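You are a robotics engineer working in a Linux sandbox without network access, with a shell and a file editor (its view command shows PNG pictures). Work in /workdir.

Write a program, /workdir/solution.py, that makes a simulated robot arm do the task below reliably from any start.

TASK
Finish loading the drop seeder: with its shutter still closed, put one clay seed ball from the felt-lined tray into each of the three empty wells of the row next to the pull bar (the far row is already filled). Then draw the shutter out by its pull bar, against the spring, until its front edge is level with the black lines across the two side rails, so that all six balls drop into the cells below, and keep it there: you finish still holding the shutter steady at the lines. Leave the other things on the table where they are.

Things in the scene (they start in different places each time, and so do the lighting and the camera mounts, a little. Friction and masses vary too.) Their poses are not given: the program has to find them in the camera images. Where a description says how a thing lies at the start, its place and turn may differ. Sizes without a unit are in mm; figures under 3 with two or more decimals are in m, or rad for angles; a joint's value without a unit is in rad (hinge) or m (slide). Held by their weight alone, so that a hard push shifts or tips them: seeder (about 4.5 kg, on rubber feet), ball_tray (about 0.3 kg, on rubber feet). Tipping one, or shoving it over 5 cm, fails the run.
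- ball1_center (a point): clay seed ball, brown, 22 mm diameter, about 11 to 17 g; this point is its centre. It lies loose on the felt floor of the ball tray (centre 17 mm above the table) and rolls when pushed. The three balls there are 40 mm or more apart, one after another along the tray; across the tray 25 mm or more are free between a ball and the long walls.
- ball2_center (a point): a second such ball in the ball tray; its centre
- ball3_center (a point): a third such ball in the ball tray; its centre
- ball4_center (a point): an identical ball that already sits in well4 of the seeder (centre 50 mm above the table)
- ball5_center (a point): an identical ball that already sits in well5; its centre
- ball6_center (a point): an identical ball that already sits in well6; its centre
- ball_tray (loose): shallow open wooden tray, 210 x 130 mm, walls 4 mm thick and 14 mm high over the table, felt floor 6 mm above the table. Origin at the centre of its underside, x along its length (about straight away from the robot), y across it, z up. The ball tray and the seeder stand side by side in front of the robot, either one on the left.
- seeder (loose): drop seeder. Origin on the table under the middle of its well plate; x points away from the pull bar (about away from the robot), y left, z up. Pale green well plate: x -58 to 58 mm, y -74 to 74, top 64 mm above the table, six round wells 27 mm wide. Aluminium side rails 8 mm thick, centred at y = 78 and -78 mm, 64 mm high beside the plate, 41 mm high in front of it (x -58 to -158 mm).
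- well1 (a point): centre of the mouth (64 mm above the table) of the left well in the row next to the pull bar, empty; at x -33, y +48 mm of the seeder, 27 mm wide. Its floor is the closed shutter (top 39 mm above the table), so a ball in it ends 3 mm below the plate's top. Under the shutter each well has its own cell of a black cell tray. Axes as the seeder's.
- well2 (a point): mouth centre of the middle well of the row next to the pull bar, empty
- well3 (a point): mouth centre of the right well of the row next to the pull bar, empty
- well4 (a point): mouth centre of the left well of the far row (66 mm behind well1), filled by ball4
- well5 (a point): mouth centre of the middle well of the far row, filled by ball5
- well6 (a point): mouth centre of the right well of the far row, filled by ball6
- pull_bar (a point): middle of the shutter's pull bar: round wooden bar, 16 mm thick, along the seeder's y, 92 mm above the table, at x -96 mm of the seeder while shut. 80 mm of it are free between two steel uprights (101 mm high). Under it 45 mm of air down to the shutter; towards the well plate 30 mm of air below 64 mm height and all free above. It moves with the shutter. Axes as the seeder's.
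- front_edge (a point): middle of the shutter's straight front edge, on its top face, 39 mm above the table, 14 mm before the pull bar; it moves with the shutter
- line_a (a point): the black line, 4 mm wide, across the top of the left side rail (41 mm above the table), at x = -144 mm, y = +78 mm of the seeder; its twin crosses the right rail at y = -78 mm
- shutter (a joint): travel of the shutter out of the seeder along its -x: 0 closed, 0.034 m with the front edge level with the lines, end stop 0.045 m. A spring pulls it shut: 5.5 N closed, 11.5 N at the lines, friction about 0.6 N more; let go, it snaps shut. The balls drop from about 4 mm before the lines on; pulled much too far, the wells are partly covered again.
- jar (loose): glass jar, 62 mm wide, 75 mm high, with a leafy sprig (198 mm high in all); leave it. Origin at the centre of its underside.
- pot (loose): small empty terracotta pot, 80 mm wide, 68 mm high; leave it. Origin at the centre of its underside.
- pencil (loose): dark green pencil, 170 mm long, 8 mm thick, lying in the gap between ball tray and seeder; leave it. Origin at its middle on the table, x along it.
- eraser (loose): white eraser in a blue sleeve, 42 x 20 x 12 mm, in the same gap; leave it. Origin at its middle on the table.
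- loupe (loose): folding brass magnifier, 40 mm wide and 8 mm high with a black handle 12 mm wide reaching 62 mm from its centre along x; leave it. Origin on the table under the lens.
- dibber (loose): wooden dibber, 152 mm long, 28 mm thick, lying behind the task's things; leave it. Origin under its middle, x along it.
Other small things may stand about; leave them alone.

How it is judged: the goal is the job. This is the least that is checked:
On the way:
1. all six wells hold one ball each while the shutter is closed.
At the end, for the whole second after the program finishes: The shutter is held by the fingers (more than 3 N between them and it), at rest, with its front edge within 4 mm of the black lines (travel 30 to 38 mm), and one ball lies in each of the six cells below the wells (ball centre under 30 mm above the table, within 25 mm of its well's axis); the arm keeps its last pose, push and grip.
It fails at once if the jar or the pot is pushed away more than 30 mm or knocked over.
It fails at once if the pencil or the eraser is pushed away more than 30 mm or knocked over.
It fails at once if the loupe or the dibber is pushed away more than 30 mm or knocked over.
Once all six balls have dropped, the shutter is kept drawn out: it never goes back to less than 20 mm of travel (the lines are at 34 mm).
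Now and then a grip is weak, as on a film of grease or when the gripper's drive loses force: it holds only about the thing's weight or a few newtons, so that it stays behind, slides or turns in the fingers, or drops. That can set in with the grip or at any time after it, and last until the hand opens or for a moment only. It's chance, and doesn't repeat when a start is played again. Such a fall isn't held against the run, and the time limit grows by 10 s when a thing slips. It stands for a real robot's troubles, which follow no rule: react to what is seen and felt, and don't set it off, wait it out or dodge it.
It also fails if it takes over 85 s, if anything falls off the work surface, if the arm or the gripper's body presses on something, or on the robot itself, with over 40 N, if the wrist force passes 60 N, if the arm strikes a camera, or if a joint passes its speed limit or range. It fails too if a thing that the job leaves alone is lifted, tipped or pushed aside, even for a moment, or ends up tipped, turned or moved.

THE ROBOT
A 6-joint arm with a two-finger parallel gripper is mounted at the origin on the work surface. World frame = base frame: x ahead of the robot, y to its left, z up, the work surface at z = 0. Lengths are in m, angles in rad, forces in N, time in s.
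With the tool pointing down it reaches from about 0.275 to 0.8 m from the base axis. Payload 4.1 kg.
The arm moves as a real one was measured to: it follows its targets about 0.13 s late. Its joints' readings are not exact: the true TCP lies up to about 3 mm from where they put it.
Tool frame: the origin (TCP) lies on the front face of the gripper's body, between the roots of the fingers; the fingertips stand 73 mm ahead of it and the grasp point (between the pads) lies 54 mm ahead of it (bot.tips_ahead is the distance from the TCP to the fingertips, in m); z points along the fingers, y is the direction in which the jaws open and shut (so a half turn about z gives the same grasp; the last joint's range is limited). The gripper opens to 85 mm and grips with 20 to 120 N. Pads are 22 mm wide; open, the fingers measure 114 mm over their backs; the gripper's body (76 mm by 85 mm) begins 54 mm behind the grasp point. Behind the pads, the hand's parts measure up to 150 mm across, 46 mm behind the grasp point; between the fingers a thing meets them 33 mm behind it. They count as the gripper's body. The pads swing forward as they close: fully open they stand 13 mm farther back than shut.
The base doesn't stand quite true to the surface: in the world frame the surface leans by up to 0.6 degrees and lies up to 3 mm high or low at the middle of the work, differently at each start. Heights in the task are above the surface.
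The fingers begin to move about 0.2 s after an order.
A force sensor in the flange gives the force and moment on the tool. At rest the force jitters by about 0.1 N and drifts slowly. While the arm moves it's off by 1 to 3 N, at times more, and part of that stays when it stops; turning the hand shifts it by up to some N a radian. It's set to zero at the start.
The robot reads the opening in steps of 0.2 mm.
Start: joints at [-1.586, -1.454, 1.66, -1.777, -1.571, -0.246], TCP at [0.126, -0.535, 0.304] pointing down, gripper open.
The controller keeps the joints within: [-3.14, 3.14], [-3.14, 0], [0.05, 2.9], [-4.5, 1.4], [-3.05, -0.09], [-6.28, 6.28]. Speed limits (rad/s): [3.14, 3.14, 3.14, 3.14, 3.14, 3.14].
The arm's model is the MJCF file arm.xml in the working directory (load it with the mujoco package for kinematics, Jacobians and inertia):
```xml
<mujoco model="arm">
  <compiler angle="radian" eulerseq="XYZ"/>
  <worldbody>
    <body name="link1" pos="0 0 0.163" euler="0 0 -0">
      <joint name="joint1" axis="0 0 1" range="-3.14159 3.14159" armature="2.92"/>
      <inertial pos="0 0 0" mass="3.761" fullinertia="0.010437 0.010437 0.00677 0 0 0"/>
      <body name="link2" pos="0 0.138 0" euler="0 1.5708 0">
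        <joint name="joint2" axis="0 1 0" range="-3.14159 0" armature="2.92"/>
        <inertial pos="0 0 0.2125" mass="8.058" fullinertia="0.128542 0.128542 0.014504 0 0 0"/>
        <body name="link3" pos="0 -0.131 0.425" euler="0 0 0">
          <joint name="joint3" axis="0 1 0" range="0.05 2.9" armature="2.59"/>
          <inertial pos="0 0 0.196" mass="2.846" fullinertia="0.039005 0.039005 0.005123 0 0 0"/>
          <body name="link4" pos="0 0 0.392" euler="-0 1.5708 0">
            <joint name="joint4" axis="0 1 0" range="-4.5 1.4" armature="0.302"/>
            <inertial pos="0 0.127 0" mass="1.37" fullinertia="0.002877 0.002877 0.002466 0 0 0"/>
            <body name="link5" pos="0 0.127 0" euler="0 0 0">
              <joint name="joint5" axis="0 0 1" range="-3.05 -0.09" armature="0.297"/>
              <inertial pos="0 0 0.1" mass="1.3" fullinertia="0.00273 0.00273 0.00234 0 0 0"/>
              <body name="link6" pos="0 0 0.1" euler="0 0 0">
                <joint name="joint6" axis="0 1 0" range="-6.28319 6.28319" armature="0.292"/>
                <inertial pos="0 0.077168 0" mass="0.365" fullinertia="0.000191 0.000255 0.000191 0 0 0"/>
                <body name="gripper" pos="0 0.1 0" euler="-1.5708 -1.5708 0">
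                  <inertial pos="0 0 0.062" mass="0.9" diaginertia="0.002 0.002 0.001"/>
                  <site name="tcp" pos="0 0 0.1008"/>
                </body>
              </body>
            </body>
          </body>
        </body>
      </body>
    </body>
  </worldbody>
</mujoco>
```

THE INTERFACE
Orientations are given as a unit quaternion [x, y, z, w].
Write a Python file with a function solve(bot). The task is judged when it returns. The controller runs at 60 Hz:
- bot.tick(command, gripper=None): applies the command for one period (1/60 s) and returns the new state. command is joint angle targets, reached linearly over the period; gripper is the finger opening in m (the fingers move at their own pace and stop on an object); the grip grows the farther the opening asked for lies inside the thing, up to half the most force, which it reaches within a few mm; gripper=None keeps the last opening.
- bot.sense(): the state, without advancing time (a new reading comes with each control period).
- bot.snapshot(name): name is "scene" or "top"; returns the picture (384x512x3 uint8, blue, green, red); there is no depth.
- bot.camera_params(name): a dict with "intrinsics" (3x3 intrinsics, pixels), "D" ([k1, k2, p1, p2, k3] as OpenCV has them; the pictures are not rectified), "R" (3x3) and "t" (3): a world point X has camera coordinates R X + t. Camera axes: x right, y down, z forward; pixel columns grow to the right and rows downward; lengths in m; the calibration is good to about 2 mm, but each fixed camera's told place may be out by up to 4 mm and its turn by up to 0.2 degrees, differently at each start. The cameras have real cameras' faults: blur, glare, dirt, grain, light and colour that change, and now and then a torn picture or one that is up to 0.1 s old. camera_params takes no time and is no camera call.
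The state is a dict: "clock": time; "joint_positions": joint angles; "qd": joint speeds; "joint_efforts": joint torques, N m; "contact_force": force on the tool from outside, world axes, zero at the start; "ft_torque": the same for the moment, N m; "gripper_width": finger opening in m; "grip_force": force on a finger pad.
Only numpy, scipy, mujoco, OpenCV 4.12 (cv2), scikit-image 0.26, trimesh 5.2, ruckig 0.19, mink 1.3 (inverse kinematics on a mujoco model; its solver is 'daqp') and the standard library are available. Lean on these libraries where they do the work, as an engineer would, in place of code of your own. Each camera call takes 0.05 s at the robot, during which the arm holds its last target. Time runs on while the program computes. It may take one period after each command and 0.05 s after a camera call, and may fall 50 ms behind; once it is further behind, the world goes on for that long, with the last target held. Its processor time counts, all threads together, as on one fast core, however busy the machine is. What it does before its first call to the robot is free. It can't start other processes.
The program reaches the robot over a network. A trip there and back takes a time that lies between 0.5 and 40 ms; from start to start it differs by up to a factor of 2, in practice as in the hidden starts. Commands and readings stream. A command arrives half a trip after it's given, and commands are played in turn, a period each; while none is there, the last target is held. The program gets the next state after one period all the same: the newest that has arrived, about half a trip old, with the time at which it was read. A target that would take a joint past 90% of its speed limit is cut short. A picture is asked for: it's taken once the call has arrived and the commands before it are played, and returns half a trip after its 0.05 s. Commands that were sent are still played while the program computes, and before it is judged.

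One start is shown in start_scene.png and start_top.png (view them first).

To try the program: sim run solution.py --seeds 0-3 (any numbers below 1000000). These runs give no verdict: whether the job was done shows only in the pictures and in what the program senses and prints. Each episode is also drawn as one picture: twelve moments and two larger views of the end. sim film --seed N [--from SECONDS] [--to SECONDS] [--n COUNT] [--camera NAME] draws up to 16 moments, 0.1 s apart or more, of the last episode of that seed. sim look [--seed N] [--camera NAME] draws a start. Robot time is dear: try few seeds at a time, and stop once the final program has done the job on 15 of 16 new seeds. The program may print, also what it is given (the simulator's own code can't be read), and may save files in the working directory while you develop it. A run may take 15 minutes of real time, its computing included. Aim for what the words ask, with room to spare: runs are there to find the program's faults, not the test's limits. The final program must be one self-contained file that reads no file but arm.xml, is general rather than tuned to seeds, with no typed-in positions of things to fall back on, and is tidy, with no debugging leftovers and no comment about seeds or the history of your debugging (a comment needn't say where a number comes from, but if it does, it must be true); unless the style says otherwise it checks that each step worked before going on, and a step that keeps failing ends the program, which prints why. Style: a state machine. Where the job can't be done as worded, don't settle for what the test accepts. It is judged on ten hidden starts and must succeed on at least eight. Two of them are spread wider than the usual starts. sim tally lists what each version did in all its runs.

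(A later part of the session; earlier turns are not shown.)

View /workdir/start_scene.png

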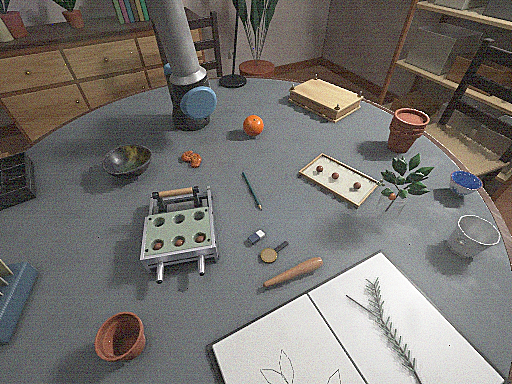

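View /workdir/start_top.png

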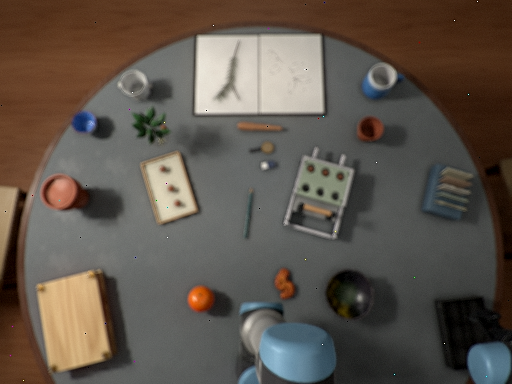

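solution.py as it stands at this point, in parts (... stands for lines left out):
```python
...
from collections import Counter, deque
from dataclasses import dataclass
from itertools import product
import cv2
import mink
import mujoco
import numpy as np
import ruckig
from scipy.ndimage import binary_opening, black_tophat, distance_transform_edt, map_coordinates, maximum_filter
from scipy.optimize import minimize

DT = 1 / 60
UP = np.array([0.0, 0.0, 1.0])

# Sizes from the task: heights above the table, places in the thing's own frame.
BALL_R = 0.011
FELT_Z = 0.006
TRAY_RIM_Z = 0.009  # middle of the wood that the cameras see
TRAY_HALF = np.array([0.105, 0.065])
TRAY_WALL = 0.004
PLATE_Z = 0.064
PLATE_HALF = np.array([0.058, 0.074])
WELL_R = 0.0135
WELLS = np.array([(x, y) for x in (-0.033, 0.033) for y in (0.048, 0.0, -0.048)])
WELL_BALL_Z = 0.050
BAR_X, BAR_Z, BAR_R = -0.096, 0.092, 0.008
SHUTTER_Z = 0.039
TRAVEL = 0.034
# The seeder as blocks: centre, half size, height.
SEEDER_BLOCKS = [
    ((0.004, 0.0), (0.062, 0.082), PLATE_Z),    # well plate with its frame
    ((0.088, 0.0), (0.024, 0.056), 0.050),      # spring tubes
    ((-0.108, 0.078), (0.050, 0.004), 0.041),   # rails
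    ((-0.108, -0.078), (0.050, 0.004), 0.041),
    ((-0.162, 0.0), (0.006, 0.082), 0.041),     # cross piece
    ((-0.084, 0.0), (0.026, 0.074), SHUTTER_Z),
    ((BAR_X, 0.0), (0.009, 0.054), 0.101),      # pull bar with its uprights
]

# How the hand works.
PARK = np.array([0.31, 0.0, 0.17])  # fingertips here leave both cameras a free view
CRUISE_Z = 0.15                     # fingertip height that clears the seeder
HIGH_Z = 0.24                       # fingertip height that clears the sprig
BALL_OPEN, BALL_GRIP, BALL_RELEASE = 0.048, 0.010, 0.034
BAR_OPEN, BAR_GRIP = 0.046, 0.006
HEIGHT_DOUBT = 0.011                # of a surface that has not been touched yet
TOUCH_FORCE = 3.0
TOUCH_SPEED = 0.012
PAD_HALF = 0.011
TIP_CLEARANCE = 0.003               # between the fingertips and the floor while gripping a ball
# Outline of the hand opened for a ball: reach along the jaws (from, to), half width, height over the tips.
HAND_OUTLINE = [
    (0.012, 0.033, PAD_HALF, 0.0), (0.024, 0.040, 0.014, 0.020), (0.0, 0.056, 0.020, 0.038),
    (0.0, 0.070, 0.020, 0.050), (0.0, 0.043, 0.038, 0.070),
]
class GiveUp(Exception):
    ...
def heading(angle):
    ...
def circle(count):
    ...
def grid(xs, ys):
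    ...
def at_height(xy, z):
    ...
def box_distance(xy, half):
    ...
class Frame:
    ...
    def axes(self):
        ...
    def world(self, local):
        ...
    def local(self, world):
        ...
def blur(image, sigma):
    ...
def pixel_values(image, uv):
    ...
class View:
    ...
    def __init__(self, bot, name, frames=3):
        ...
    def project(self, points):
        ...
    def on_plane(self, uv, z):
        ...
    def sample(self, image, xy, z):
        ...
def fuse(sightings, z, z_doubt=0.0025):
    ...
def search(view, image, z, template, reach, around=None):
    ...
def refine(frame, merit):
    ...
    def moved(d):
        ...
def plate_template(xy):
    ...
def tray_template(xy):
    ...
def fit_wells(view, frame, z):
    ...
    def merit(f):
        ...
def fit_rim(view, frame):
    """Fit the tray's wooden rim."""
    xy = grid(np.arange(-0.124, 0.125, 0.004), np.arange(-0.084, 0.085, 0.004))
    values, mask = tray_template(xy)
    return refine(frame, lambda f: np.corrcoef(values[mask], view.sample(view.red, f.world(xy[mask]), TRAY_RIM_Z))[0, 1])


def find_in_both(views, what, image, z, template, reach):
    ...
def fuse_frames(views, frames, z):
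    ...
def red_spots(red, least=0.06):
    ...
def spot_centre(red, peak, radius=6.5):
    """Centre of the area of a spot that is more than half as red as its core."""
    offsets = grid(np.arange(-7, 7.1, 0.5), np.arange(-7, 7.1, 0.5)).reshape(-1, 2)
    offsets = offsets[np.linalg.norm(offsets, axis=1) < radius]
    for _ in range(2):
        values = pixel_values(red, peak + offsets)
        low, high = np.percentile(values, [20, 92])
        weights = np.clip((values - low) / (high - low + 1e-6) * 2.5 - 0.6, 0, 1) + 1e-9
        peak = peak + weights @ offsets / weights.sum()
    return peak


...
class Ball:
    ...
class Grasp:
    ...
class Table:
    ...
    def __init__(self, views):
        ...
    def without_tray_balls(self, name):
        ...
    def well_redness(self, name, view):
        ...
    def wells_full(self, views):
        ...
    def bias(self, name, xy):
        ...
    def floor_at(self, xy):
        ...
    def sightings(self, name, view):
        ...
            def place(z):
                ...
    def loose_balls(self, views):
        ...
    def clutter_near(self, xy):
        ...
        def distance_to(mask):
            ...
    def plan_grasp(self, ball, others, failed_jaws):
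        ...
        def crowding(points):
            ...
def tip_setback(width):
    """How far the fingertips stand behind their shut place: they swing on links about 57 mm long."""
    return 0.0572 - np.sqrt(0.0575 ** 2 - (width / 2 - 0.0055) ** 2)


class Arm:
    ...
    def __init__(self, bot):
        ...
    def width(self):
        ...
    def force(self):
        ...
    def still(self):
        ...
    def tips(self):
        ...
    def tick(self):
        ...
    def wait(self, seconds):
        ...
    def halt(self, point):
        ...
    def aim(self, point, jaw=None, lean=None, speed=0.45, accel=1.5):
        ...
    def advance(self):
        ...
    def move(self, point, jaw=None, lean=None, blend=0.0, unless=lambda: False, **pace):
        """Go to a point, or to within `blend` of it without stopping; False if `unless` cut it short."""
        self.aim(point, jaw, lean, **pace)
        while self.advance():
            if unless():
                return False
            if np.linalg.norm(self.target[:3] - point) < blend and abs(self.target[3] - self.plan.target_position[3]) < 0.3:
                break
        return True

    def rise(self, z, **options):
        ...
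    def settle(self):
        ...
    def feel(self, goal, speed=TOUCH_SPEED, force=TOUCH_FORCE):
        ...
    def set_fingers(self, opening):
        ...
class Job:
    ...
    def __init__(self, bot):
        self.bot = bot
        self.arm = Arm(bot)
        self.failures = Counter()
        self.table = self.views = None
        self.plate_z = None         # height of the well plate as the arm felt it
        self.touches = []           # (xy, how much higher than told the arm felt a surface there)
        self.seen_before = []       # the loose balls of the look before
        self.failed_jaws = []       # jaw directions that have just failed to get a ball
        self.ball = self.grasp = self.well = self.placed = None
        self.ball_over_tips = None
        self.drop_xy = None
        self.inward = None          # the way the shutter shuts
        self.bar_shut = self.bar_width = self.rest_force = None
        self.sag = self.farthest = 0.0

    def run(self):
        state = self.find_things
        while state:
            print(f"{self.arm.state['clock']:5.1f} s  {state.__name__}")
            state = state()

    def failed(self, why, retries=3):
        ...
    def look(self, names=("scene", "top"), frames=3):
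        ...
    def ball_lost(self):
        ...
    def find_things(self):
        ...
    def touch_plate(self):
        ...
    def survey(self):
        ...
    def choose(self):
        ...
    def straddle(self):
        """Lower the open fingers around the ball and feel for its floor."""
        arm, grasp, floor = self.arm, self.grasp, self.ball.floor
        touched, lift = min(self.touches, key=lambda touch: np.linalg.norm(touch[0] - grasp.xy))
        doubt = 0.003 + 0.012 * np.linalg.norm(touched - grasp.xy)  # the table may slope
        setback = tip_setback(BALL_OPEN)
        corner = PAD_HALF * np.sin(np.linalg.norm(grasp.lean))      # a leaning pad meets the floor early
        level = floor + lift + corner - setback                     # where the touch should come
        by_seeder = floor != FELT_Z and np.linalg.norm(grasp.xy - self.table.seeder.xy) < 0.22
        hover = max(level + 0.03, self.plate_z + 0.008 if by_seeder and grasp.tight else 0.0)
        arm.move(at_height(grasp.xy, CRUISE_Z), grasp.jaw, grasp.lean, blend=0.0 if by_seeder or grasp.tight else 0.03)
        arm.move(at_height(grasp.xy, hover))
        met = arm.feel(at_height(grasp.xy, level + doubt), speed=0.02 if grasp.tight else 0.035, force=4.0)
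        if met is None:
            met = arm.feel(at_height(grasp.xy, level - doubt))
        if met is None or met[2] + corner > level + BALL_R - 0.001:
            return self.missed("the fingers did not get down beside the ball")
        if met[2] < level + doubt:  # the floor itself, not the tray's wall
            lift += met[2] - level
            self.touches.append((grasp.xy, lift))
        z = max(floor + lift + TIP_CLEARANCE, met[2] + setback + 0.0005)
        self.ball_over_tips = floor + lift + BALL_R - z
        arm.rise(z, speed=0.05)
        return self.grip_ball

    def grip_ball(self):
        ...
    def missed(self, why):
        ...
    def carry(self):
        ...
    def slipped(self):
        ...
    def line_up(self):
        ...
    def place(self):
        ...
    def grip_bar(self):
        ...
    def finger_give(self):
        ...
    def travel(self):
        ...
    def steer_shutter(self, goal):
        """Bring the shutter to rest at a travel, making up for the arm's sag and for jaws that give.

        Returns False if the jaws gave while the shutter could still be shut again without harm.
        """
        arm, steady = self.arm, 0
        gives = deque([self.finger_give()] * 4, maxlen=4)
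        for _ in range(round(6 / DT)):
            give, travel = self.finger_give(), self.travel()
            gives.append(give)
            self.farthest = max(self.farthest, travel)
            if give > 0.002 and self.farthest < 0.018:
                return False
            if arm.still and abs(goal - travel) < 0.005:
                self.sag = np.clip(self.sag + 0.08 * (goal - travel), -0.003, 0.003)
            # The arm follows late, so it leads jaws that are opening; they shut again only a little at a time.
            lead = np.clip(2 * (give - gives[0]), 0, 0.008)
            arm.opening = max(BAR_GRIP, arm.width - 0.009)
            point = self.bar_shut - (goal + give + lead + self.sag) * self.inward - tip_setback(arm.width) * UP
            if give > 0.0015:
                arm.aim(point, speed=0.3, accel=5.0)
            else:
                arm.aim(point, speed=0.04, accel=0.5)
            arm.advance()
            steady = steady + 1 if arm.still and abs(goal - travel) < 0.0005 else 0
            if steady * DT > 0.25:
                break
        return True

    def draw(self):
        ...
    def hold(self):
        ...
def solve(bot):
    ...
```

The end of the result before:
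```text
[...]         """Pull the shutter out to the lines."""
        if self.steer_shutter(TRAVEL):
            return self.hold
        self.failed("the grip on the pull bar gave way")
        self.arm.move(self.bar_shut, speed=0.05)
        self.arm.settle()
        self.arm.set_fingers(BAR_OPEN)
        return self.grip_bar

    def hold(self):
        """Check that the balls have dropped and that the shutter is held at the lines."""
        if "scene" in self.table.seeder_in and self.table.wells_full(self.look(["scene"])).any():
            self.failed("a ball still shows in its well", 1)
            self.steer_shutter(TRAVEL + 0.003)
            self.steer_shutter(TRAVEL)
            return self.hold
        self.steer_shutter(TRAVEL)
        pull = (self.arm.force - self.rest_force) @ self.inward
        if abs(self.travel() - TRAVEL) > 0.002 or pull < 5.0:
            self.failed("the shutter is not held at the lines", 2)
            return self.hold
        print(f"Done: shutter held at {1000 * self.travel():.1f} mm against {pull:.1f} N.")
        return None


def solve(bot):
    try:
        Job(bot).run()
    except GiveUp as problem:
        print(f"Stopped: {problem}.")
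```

```bash
cd /workdir; cat > /tmp/ed5.py <<'E'
s=open('/workdir/solution.py').read()
def rep(a,b):
    global s
    assert s.count(a)==1,(s.count(a),a); s=s.replace(a,b)
rep("# Sizes from the task: heights","# Sizes of the things: heights")
rep("# The seeder as blocks: centre, half size, height.","# The seeder as rough blocks: centre, half size, height.")
rep("# spring tubes","# tubes at the back")
rep("they swing on links about 57 mm long.","modelled as a swing on links 57 mm long.")
rep("HEIGHT_DOUBT = 0.011 ","HEIGHT_DOUBT = 0.013 ")
rep("level - doubt))","level - doubt - 0.005))")
rep("self.farthest < 0.018","self.farthest < SAFE_TRAVEL")
rep("TRAVEL = 0.034\n","TRAVEL = 0.034\nSAFE_TRAVEL = 0.024  # no ball has dropped yet, so the shutter may go back\n")
rep("self.arm.state['clock']","self.bot.sense()['clock']")
rep('"""Centre of the area of a spot that is more than half as red as its core."""','"""Centre of a red spot\'s area, to a fraction of a pixel."""')
rep('''    return refine(frame, lambda f: np.corrcoef(values[mask], view.sample(view.red, f.world(xy[mask]), TRAY_RIM_Z))[0, 1])''','''    xy, values = xy[mask], values[mask]
    return refine(frame, lambda f: np.corrcoef(values, view.sample(view.red, f.world(xy), TRAY_RIM_Z))[0, 1])''')
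rep('''            if np.linalg.norm(self.target[:3] - point) < blend and abs(self.target[3] - self.plan.target_position[3]) < 0.3:
''','''            turned = abs(self.target[3] - self.plan.target_position[3]) < 0.3
            if turned and np.linalg.norm(self.target[:3] - point) < blend:
''')
rep("        self.sag = self.farthest = 0.0\n","        self.sag = 0.0              # how far the spring holds the arm back from its target\n        self.farthest = 0.0         # greatest travel of the shutter so far\n")
open('/workdir/solution.py','w').write(s)
E
python /tmp/ed5.py; sed -n 345,470p solution.py; sim run solution.py --seeds 100-107 | grep -v "^ *[0-9.]* s  \|printed"
```

```text
                return xy - self.bias(name, xy)
            if np.linalg.norm(self.seeder.local(place(WELL_BALL_Z + 0.006)) - WELLS, axis=1).min() < 0.011:
                continue
            for floor in (PLATE_Z, SHUTTER_Z, FELT_Z, 0.0):
                xy = place(floor + BALL_R)
                if self.floor_at(xy) == floor:
                    if 0.28 < np.linalg.norm(xy) < 0.8 and xy[0] > 0.26:
                        balls.append(Ball(xy, floor, strength))
                    break
        return balls

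    def loose_balls(self, views):
        """The balls outside the wells: first those that both cameras show, and the higher ones first."""
        seen = {name: [b for b in self.sightings(name, view) if b.strength > 0.35 * self.ball_strength[name]]
                for name, view in views.items()}
        sure = []
        for a in list(seen["top"]):
            b = min(seen["scene"], key=lambda b: np.linalg.norm(a.xy - b.xy), default=None)
            if b and np.linalg.norm(a.xy - b.xy) < 0.012:
                seen["top"].remove(a)
                seen["scene"].remove(b)
                sure.append(Ball((a.xy + b.xy) / 2, a.floor, a.strength + b.strength))
        single = [b for name in seen for b in seen[name] if b.strength > 0.7 * self.ball_strength[name]]
        return sorted(sure, key=lambda b: -b.floor) + sorted(single, key=lambda b: (b.floor != FELT_Z, -b.strength))

    def clutter_near(self, xy):
        """Two functions that give the distance to other things on the table: to any, and to bulky ones."""
        view, step, reach = self.first["top"], 0.002, 0.13
        span = np.arange(-reach, reach, step)
        points = xy + grid(span, span)
        bare = box_distance(self.tray.local(points), TRAY_HALF) > 0.012
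        for centre, half, _ in SEEDER_BLOCKS:
            bare &= box_distance(self.seeder.local(points) - centre, half) > 0.02
        smooth = blur(view.image, 0.8) + 15
        seen_at = points + self.bias("top", xy)
        colour = np.log([view.sample(smooth[..., c], seen_at, 0.005) for c in range(3)])
        blue, green, red = colour - np.median(colour[:, bare], axis=1)[:, None, None]
        tinted = (np.abs(red - green) > 0.07) | (np.abs(blue - green) > 0.13) | (green > 0.2)
        thin_and_dark = black_tophat(green, 15) > 0.22  # unlike a shadow
        odd = bare & (tinted | thin_and_dark)

        def distance_to(mask):
            field = step * (distance_transform_edt(~mask) - distance_transform_edt(mask)) if mask.any() else None
            return lambda p: reach if field is None else pixel_values(field, (p - xy + reach)[..., ::-1] / step).min()
        return distance_to(binary_opening(odd)), distance_to(binary_opening(odd, iterations=10))

    def plan_grasp(self, ball, others, failed_jaws):
        """The turn, lean and sideways shift that leave the open hand the most room at a ball."""
        hand = np.array([(side * along, across, height) for start, end, half, height in HAND_OUTLINE for side in (-1, 1)
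                         for along in np.linspace(start, end, 5) for across in (-half, 0, half)])
        to_any, to_bulky = self.clutter_near(ball.xy)

        def crowding(points):
            xy, z = points[:, :2], points[:, 2]
            low, local = xy[z < ball.floor + 0.018], self.seeder.local(xy)
            rooms = [np.linalg.norm(low - b.xy, axis=1).min() - BALL_R for b in others if b.floor >= ball.floor]
            rooms += [box_distance(local[z < height + 0.002] - centre, half).min(initial=1.0)
                      for centre, half, height in SEEDER_BLOCKS if height > ball.floor]
            rooms.append(to_bulky(xy) - 0.012)
            if ball.floor <= FELT_Z:
                rooms.append(np.abs(box_distance(self.tray.local(low), TRAY_HALF - TRAY_WALL / 2)).min() + 0.001)
            if ball.floor == 0:
                rooms.append(to_any(low))
            return np.sum(np.clip(1 - np.array(rooms) / 0.012, 0, 2.5) ** 2)

        best = (np.inf, None)
        for turn in np.radians(np.arange(-90, 90, 10)):
            jaw = self.tray.yaw + np.pi / 2 + turn
            side = heading(jaw + np.pi / 2)
            habit = 0.01 * abs(turn) + 0.3 * sum(np.cos(jaw - failed) ** 2 for failed in failed_jaws)
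            for lean, shift in product((0.0, -0.35, 0.35), (0.0, -0.004, 0.004)):
                cost = habit + 0.8 * abs(lean) + 60 * abs(shift)
                if cost >= best[0]:
                    continue
                tips = ball.xy + side * (shift - (BALL_R - TIP_CLEARANCE) * np.tan(lean))
                across = hand[:, 1] * np.cos(lean) + hand[:, 2] * np.sin(lean)
                z = ball.floor + hand[:, 2] * np.cos(lean) - hand[:, 1] * np.sin(lean) + PAD_HALF * abs(np.sin(lean))
                crowd = crowding(np.column_stack([tips + np.outer(hand[:, 0], heading(jaw)) + np.outer(across, side), z]))
                if cost + crowd < best[0]:
                    best = (cost + crowd, Grasp(tips, jaw, lean * side, crowd > 0.2 or lean != 0))
        return best[1]


# ---------------------------------------------------------------- the arm

def tip_setback(width):
    """How far the fingertips stand behind their shut place: modelled as a swing on links 57 mm long."""
    return 0.0572 - np.sqrt(0.0575 ** 2 - (width / 2 - 0.0055) ** 2)


class Arm:
    """Moves the hand. Its target is: x, y, z of the shut fingertips, jaw direction, lean towards x and y."""

    def __init__(self, bot):
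        self.bot = bot
        model = mujoco.MjModel.from_xml_path("arm.xml")
        self.wanted, self.actual = mink.Configuration(model), mink.Configuration(model)
        self.task = mink.FrameTask("tcp", "site", position_cost=1.0, orientation_cost=0.5)
        self.planner = ruckig.Ruckig(6, DT)
        self.plan, self.output = ruckig.InputParameter(6), ruckig.OutputParameter(6)
        self.plan.synchronization = ruckig.Synchronization.Phase
        self.state = bot.sense()
        self.opening = self.width
        self.wanted.update(np.array(self.state["joint_positions"]))
        axes = self.wanted.get_transform_frame_to_world("tcp", "site").rotation().as_matrix()
        self.home, self.home_jaw = self.tips(), np.arctan2(axes[1, 1], axes[0, 1])
        self.target = np.array([*self.home, self.home_jaw, 0, 0])
        self.halt(self.home)

    @property
    def width(self):
        return self.state["gripper_width"]

    @property
    def force(self):
        return np.array(self.state["contact_force"])

    @property
    def still(self):
        return np.abs(self.state["qd"]).max() < 0.006 and np.abs(self.plan.current_velocity).max() < 0.004

    def tips(self):
        """Where the joint readings put the shut fingertips."""
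        self.actual.update(np.array(self.state["joint_positions"]))
        return self.actual.get_transform_frame_to_world("tcp", "site").apply(self.bot.tips_ahead * UP)

seed 100: ran (48.0 s, 0.89 s of it while the program computed)
  peaks (forces smoothed over 0.04 s; joint_speed as a share of its limit): {'wrist_N': 17.92, 'joint_speed': 0.57}
    Done: shutter held at 34.0 mm against 11.3 N.
seed 101: ran (49.18 s, 0.65 s of it while the program computed)
  peaks (forces smoothed over 0.04 s; joint_speed as a share of its limit): {'wrist_N': 18.78, 'joint_speed': 0.58}
    Done: shutter held at 34.1 mm against 11.6 N.
seed 102: ran (48.31 s, 0.63 s of it while the program computed)
  peaks (forces smoothed over 0.04 s; joint_speed as a share of its limit): {'wrist_N': 16.91, 'joint_speed': 0.65}
    Done: shutter held at 34.1 mm against 10.5 N.
seed 103: ran (47.96 s, 0.82 s of it while the program computed)
  peaks (forces smoothed over 0.04 s; joint_speed as a share of its limit): {'wrist_N': 14.03, 'joint_speed': 0.5}
    Done: shutter held at 34.0 mm against 12.2 N.
seed 104: ran (48.34 s, 0.57 s of it while the program computed)
  peaks (forces smoothed over 0.04 s; joint_speed as a share of its limit): {'wrist_N': 17.55, 'joint_speed': 0.61}
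    Done: shutter held at 34.0 mm against 11.3 N.
seed 105: ran (47.43 s, 0.65 s of it while the program computed)
  peaks (forces smoothed over 0.04 s; joint_speed as a share of its limit): {'wrist_N': 15.4, 'joint_speed': 0.52}
    Done: shutter held at 34.0 mm against 11.6 N.
seed 106: ran (48.83 s, 0.79 s of it while the program computed)
  peaks (forces smoothed over 0.04 s; joint_speed as a share of its limit): {'wrist_N': 15.79, 'joint_speed': 0.49}
    Done: shutter held at 34.0 mm against 11.7 N.
seed 107: ran (49.38 s, 0.67 s of it while the program computed)
  peaks (forces smoothed over 0.04 s; joint_speed as a share of its limit): {'wrist_N': 14.79, 'joint_speed': 0.53}
    Done: shutter held at 34.1 mm against 11.7 N.
seed 100 drawn, picture: /workdir/pics/film_37_100.png
seed 101 drawn, picture: /workdir/pics/film_37_101.png
seed 102 drawn, picture: /workdir/pics/film_37_102.png
seed 103 drawn, picture: /workdir/pics/film_37_103.png
seed 104 drawn, picture: /workdir/pics/film_37_104.png
seed 105 drawn, picture: /workdir/pics/film_37_105.png
seed 106 drawn, picture: /workdir/pics/film_37_106.png
seed 107 drawn, picture: /workdir/pics/film_37_107.png
8 run
```

```bash
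cd /workdir; sim run solution.py --seeds 108-115 | grep -v "^ *[0-9.]* s  \|printed"
python - <<'E'
import cv2,glob,numpy as np
for n,r in enumerate((range(100,108),range(108,116))):
    T=[]
    for s in r:
        im=cv2.imread(glob.glob(f'/workdir/pics/film_*_{s}.png')[0])
        a=cv2.resize(im[0:225,0:300],(600,450),interpolation=cv2.INTER_CUBIC)[110:410,40:560]; b=im[675:,600:][110:410,40:560]
        t=np.hstack([a,b]); cv2.putText(t,str(s),(5,25),0,.8,(0,255,255),2); T.append(t)
    cv2.imwrite(f'/tmp/f{n}.png',np.vstack([np.hstack(T[i:i+2]) for i in range(0,8,2)]))
E
```

View /tmp/f0.png

View /tmp/f1.png

```text
seed 108: ran (48.14 s, 0.68 s of it while the program computed)
  peaks (forces smoothed over 0.04 s; joint_speed as a share of its limit): {'wrist_N': 18.82, 'joint_speed': 0.57}
    Done: shutter held at 34.1 mm against 10.1 N.
seed 109: ran (47.28 s, 0.66 s of it while the program computed)
  peaks (forces smoothed over 0.04 s; joint_speed as a share of its limit): {'wrist_N': 16.09, 'joint_speed': 0.47}
    Done: shutter held at 34.0 mm against 11.5 N.
seed 110: ran (48.0 s, 0.64 s of it while the program computed)
  peaks (forces smoothed over 0.04 s; joint_speed as a share of its limit): {'wrist_N': 16.72, 'joint_speed': 0.66}
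    Done: shutter held at 34.1 mm against 10.9 N.
seed 111: ran (47.84 s, 0.68 s of it while the program computed)
  peaks (forces smoothed over 0.04 s; joint_speed as a share of its limit): {'wrist_N': 14.62, 'joint_speed': 0.63}
    Done: shutter held at 34.0 mm against 12.1 N.
seed 112: ran (51.3 s, 0.77 s of it while the program computed)
  peaks (forces smoothed over 0.04 s; joint_speed as a share of its limit): {'wrist_N': 16.69, 'joint_speed': 0.71}
    Done: shutter held at 34.1 mm against 10.9 N.
seed 113: ran (54.14 s, 0.61 s of it while the program computed)
  peaks (forces smoothed over 0.04 s; joint_speed as a share of its limit): {'wrist_N': 17.19, 'joint_speed': 0.54}
             the ball slipped out of the fingers
             the ball has moved since the last look
    Done: shutter held at 34.0 mm against 11.9 N.
seed 114: ran (46.76 s, 0.65 s of it while the program computed)
  peaks (forces smoothed over 0.04 s; joint_speed as a share of its limit): {'wrist_N': 20.29, 'joint_speed': 0.42}
    Done: shutter held at 34.0 mm against 11.4 N.
seed 115: ran (46.33 s, 0.82 s of it while the program computed)
  peaks (forces smoothed over 0.04 s; joint_speed as a share of its limit): {'wrist_N': 16.75, 'joint_speed': 0.6}
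    Done: shutter held at 34.1 mm against 11.5 N.
seed 108 drawn, picture: /workdir/pics/film_45_108.png
seed 109 drawn, picture: /workdir/pics/film_45_109.png
seed 110 drawn, picture: /workdir/pics/film_45_110.png
seed 111 drawn, picture: /workdir/pics/film_45_111.png
seed 112 drawn, picture: /workdir/pics/film_45_112.png
seed 113 drawn, picture: /workdir/pics/film_45_113.png
seed 114 drawn, picture: /workdir/pics/film_45_114.png
seed 115 drawn, picture: /workdir/pics/film_45_115.png
8 run
```

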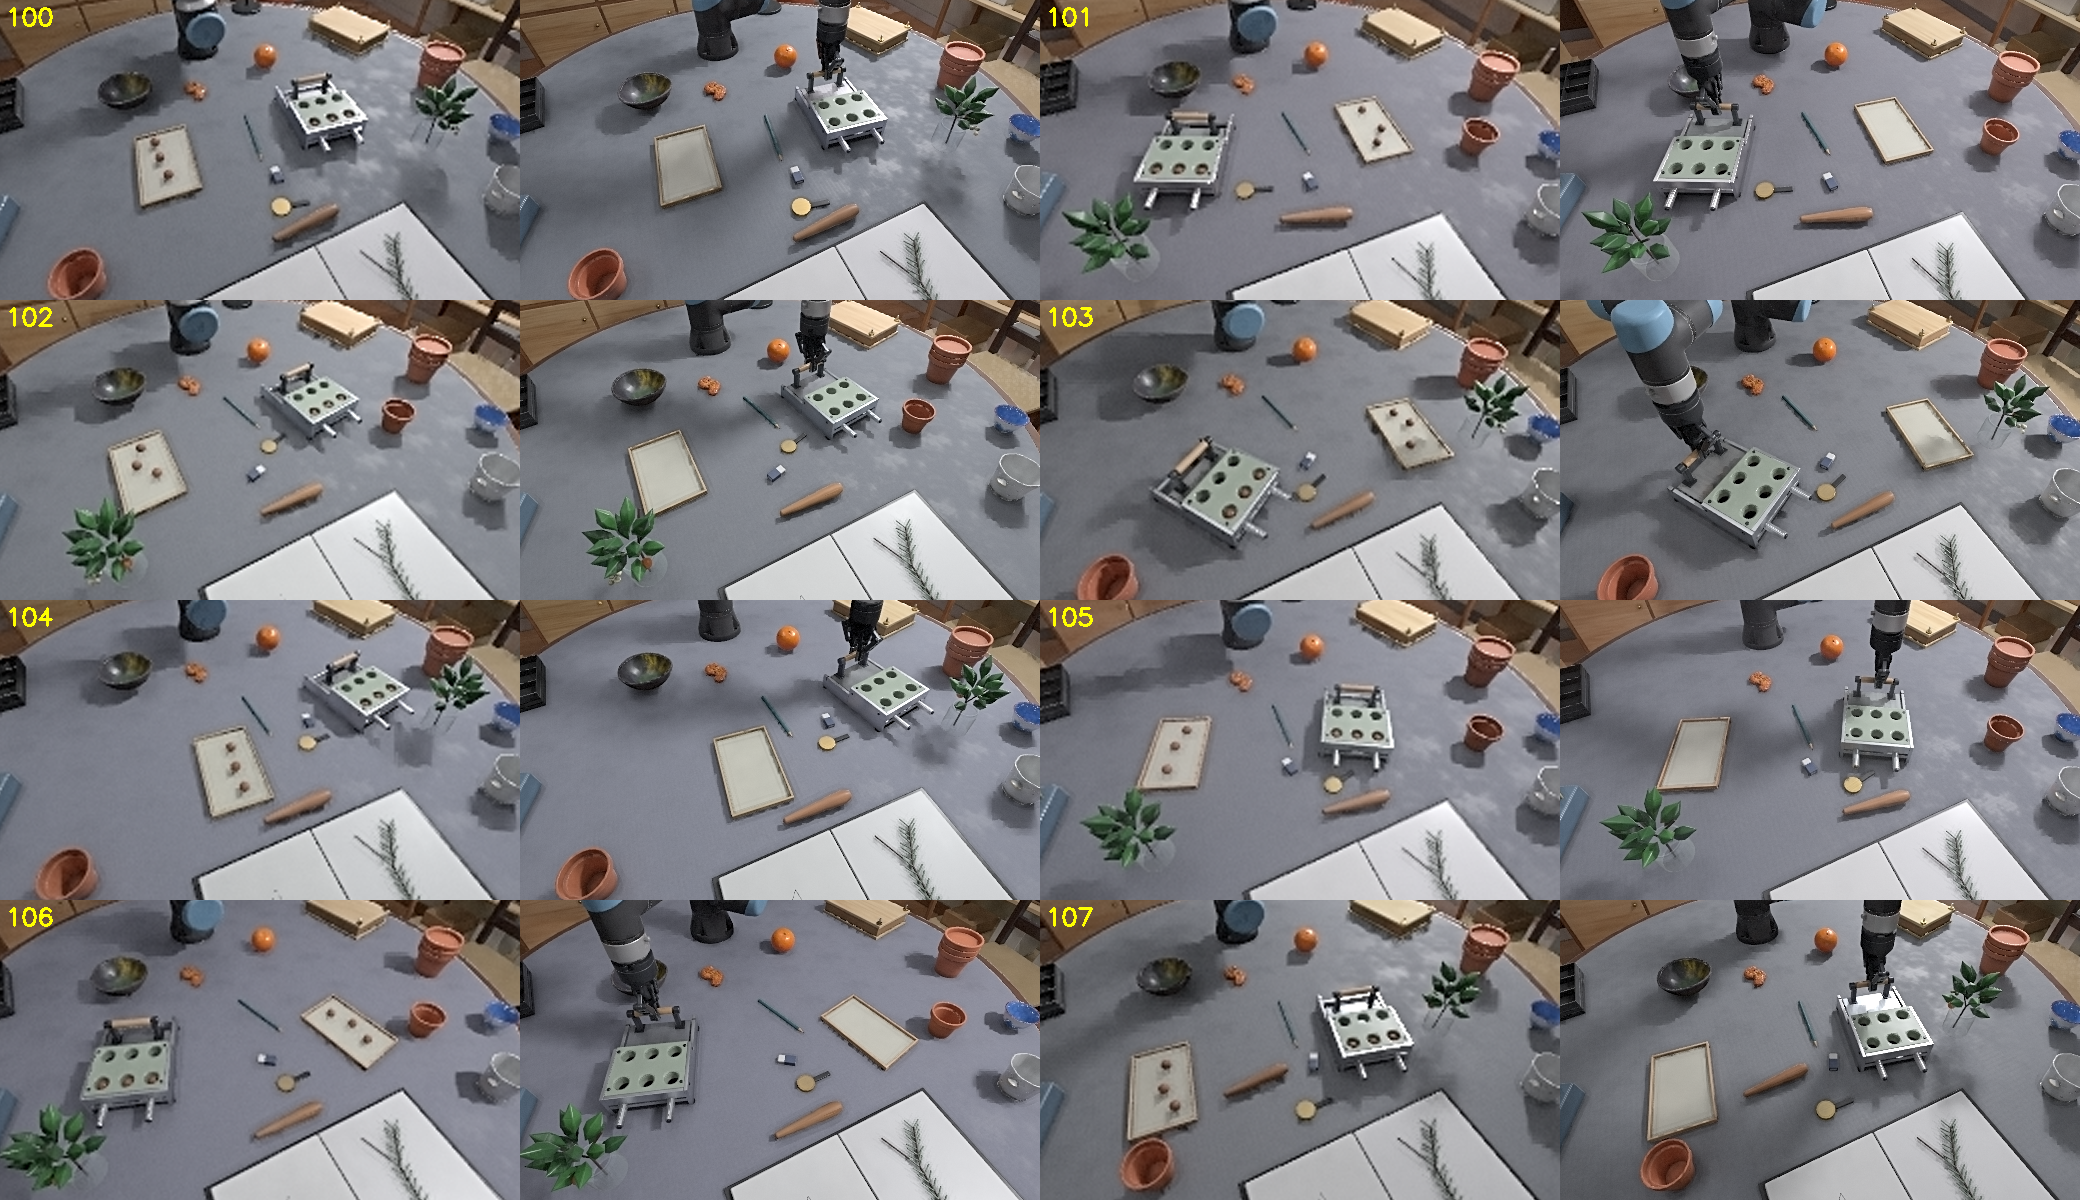

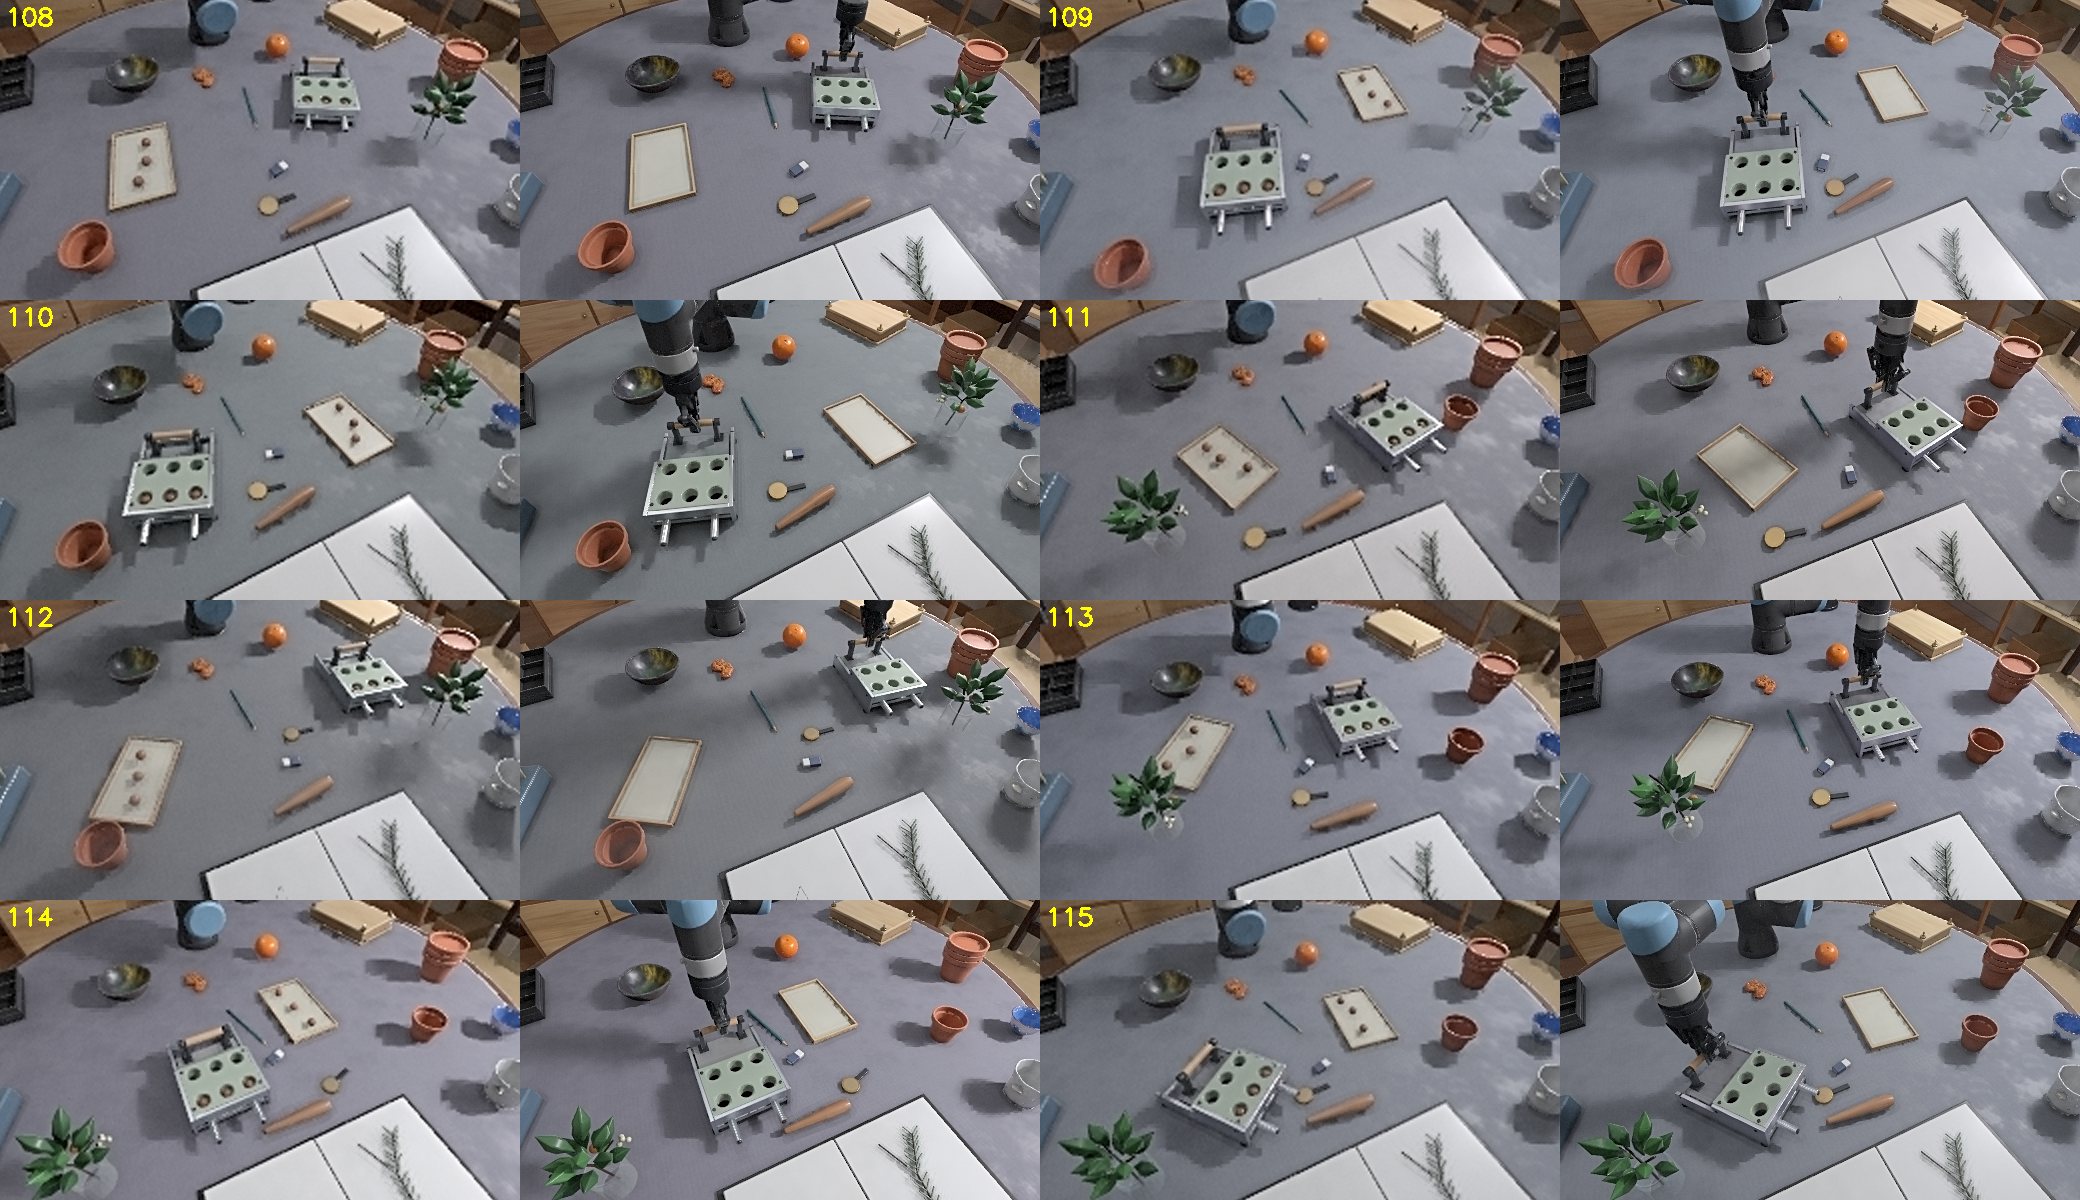

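View /workdir/pics/film_45_113.png

```bash
cd /workdir; sim tally; rm -rf cap.py dev.py devtail.py drop.py t2.py data __pycache__; ls; grep -n "print(" solution.py; wc -l solution.py
```

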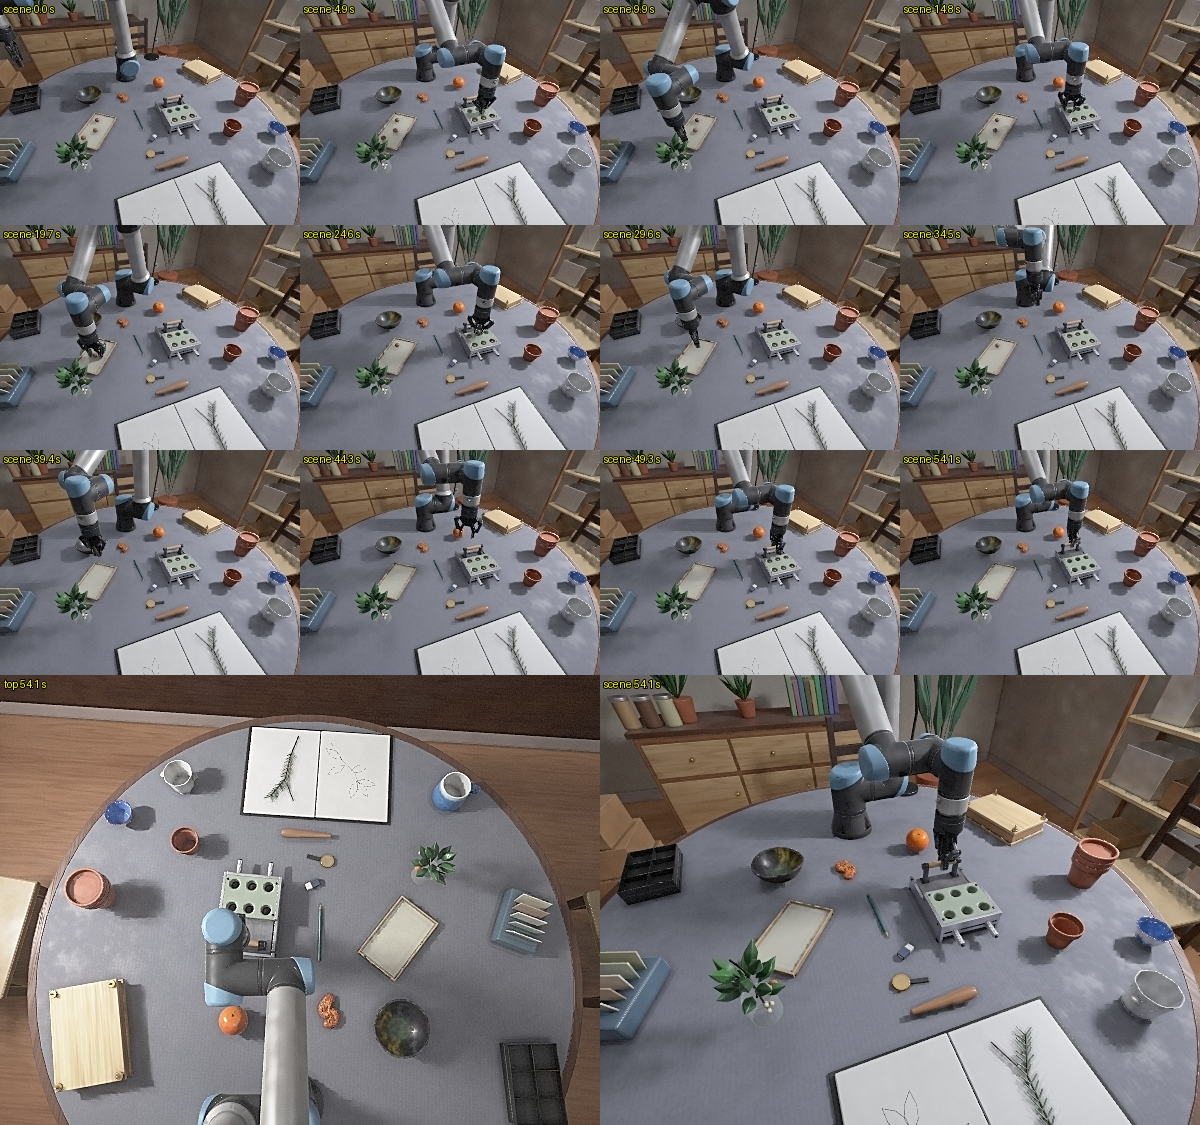

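```text
version 1, cap.py: 2 runs, on seeds 0-1; peak wrist force 0 N, highest fall 0 mm, largest shift of a thing to be left alone 0 mm
version 2, cap.py: 14 runs, on seeds 2-15; peak wrist force 0 N, highest fall 0 mm, largest shift of a thing to be left alone 0 mm
version 3, dev.py: 2 runs, on seeds 0-1; peak wrist force 17 N, highest fall 12 mm, largest shift of a thing to be left alone 0 mm
version 4, dev.py: 2 runs, on seeds 3-4; peak wrist force 25 N, highest fall 64 mm, largest shift of a thing to be left alone 0 mm
version 5, dev.py: 3 runs, on seeds 5-7; peak wrist force 16 N, highest fall 63 mm, largest shift of a thing to be left alone 13 mm
version 6, dev.py: 4 runs, on seeds 8-11; peak wrist force 22 N, highest fall 15 mm, largest shift of a thing to be left alone 0 mm
version 7, dev.py: 2 runs, on seeds 12-13; peak wrist force 26 N, highest fall 15 mm, largest shift of a thing to be left alone 1 mm
version 8, solution.py as it stands: 16 runs, on seeds 100-115; peak wrist force 20 N, highest fall 15 mm, largest shift of a thing to be left alone 0 mm
arm.xml
pics
solution.py
start_scene.png
start_top.png
590:            print(f"{self.bot.sense()['clock']:5.1f} s  {state.__name__}")
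594:        print(f"         {why}")
745:            print("         the held ball does not show; going by the first look")
842:        print(f"Done: shutter held at {1000 * self.travel():.1f} mm against {pull:.1f} N.")
850:        print(f"Stopped: {problem}.")
850 solution.py
```

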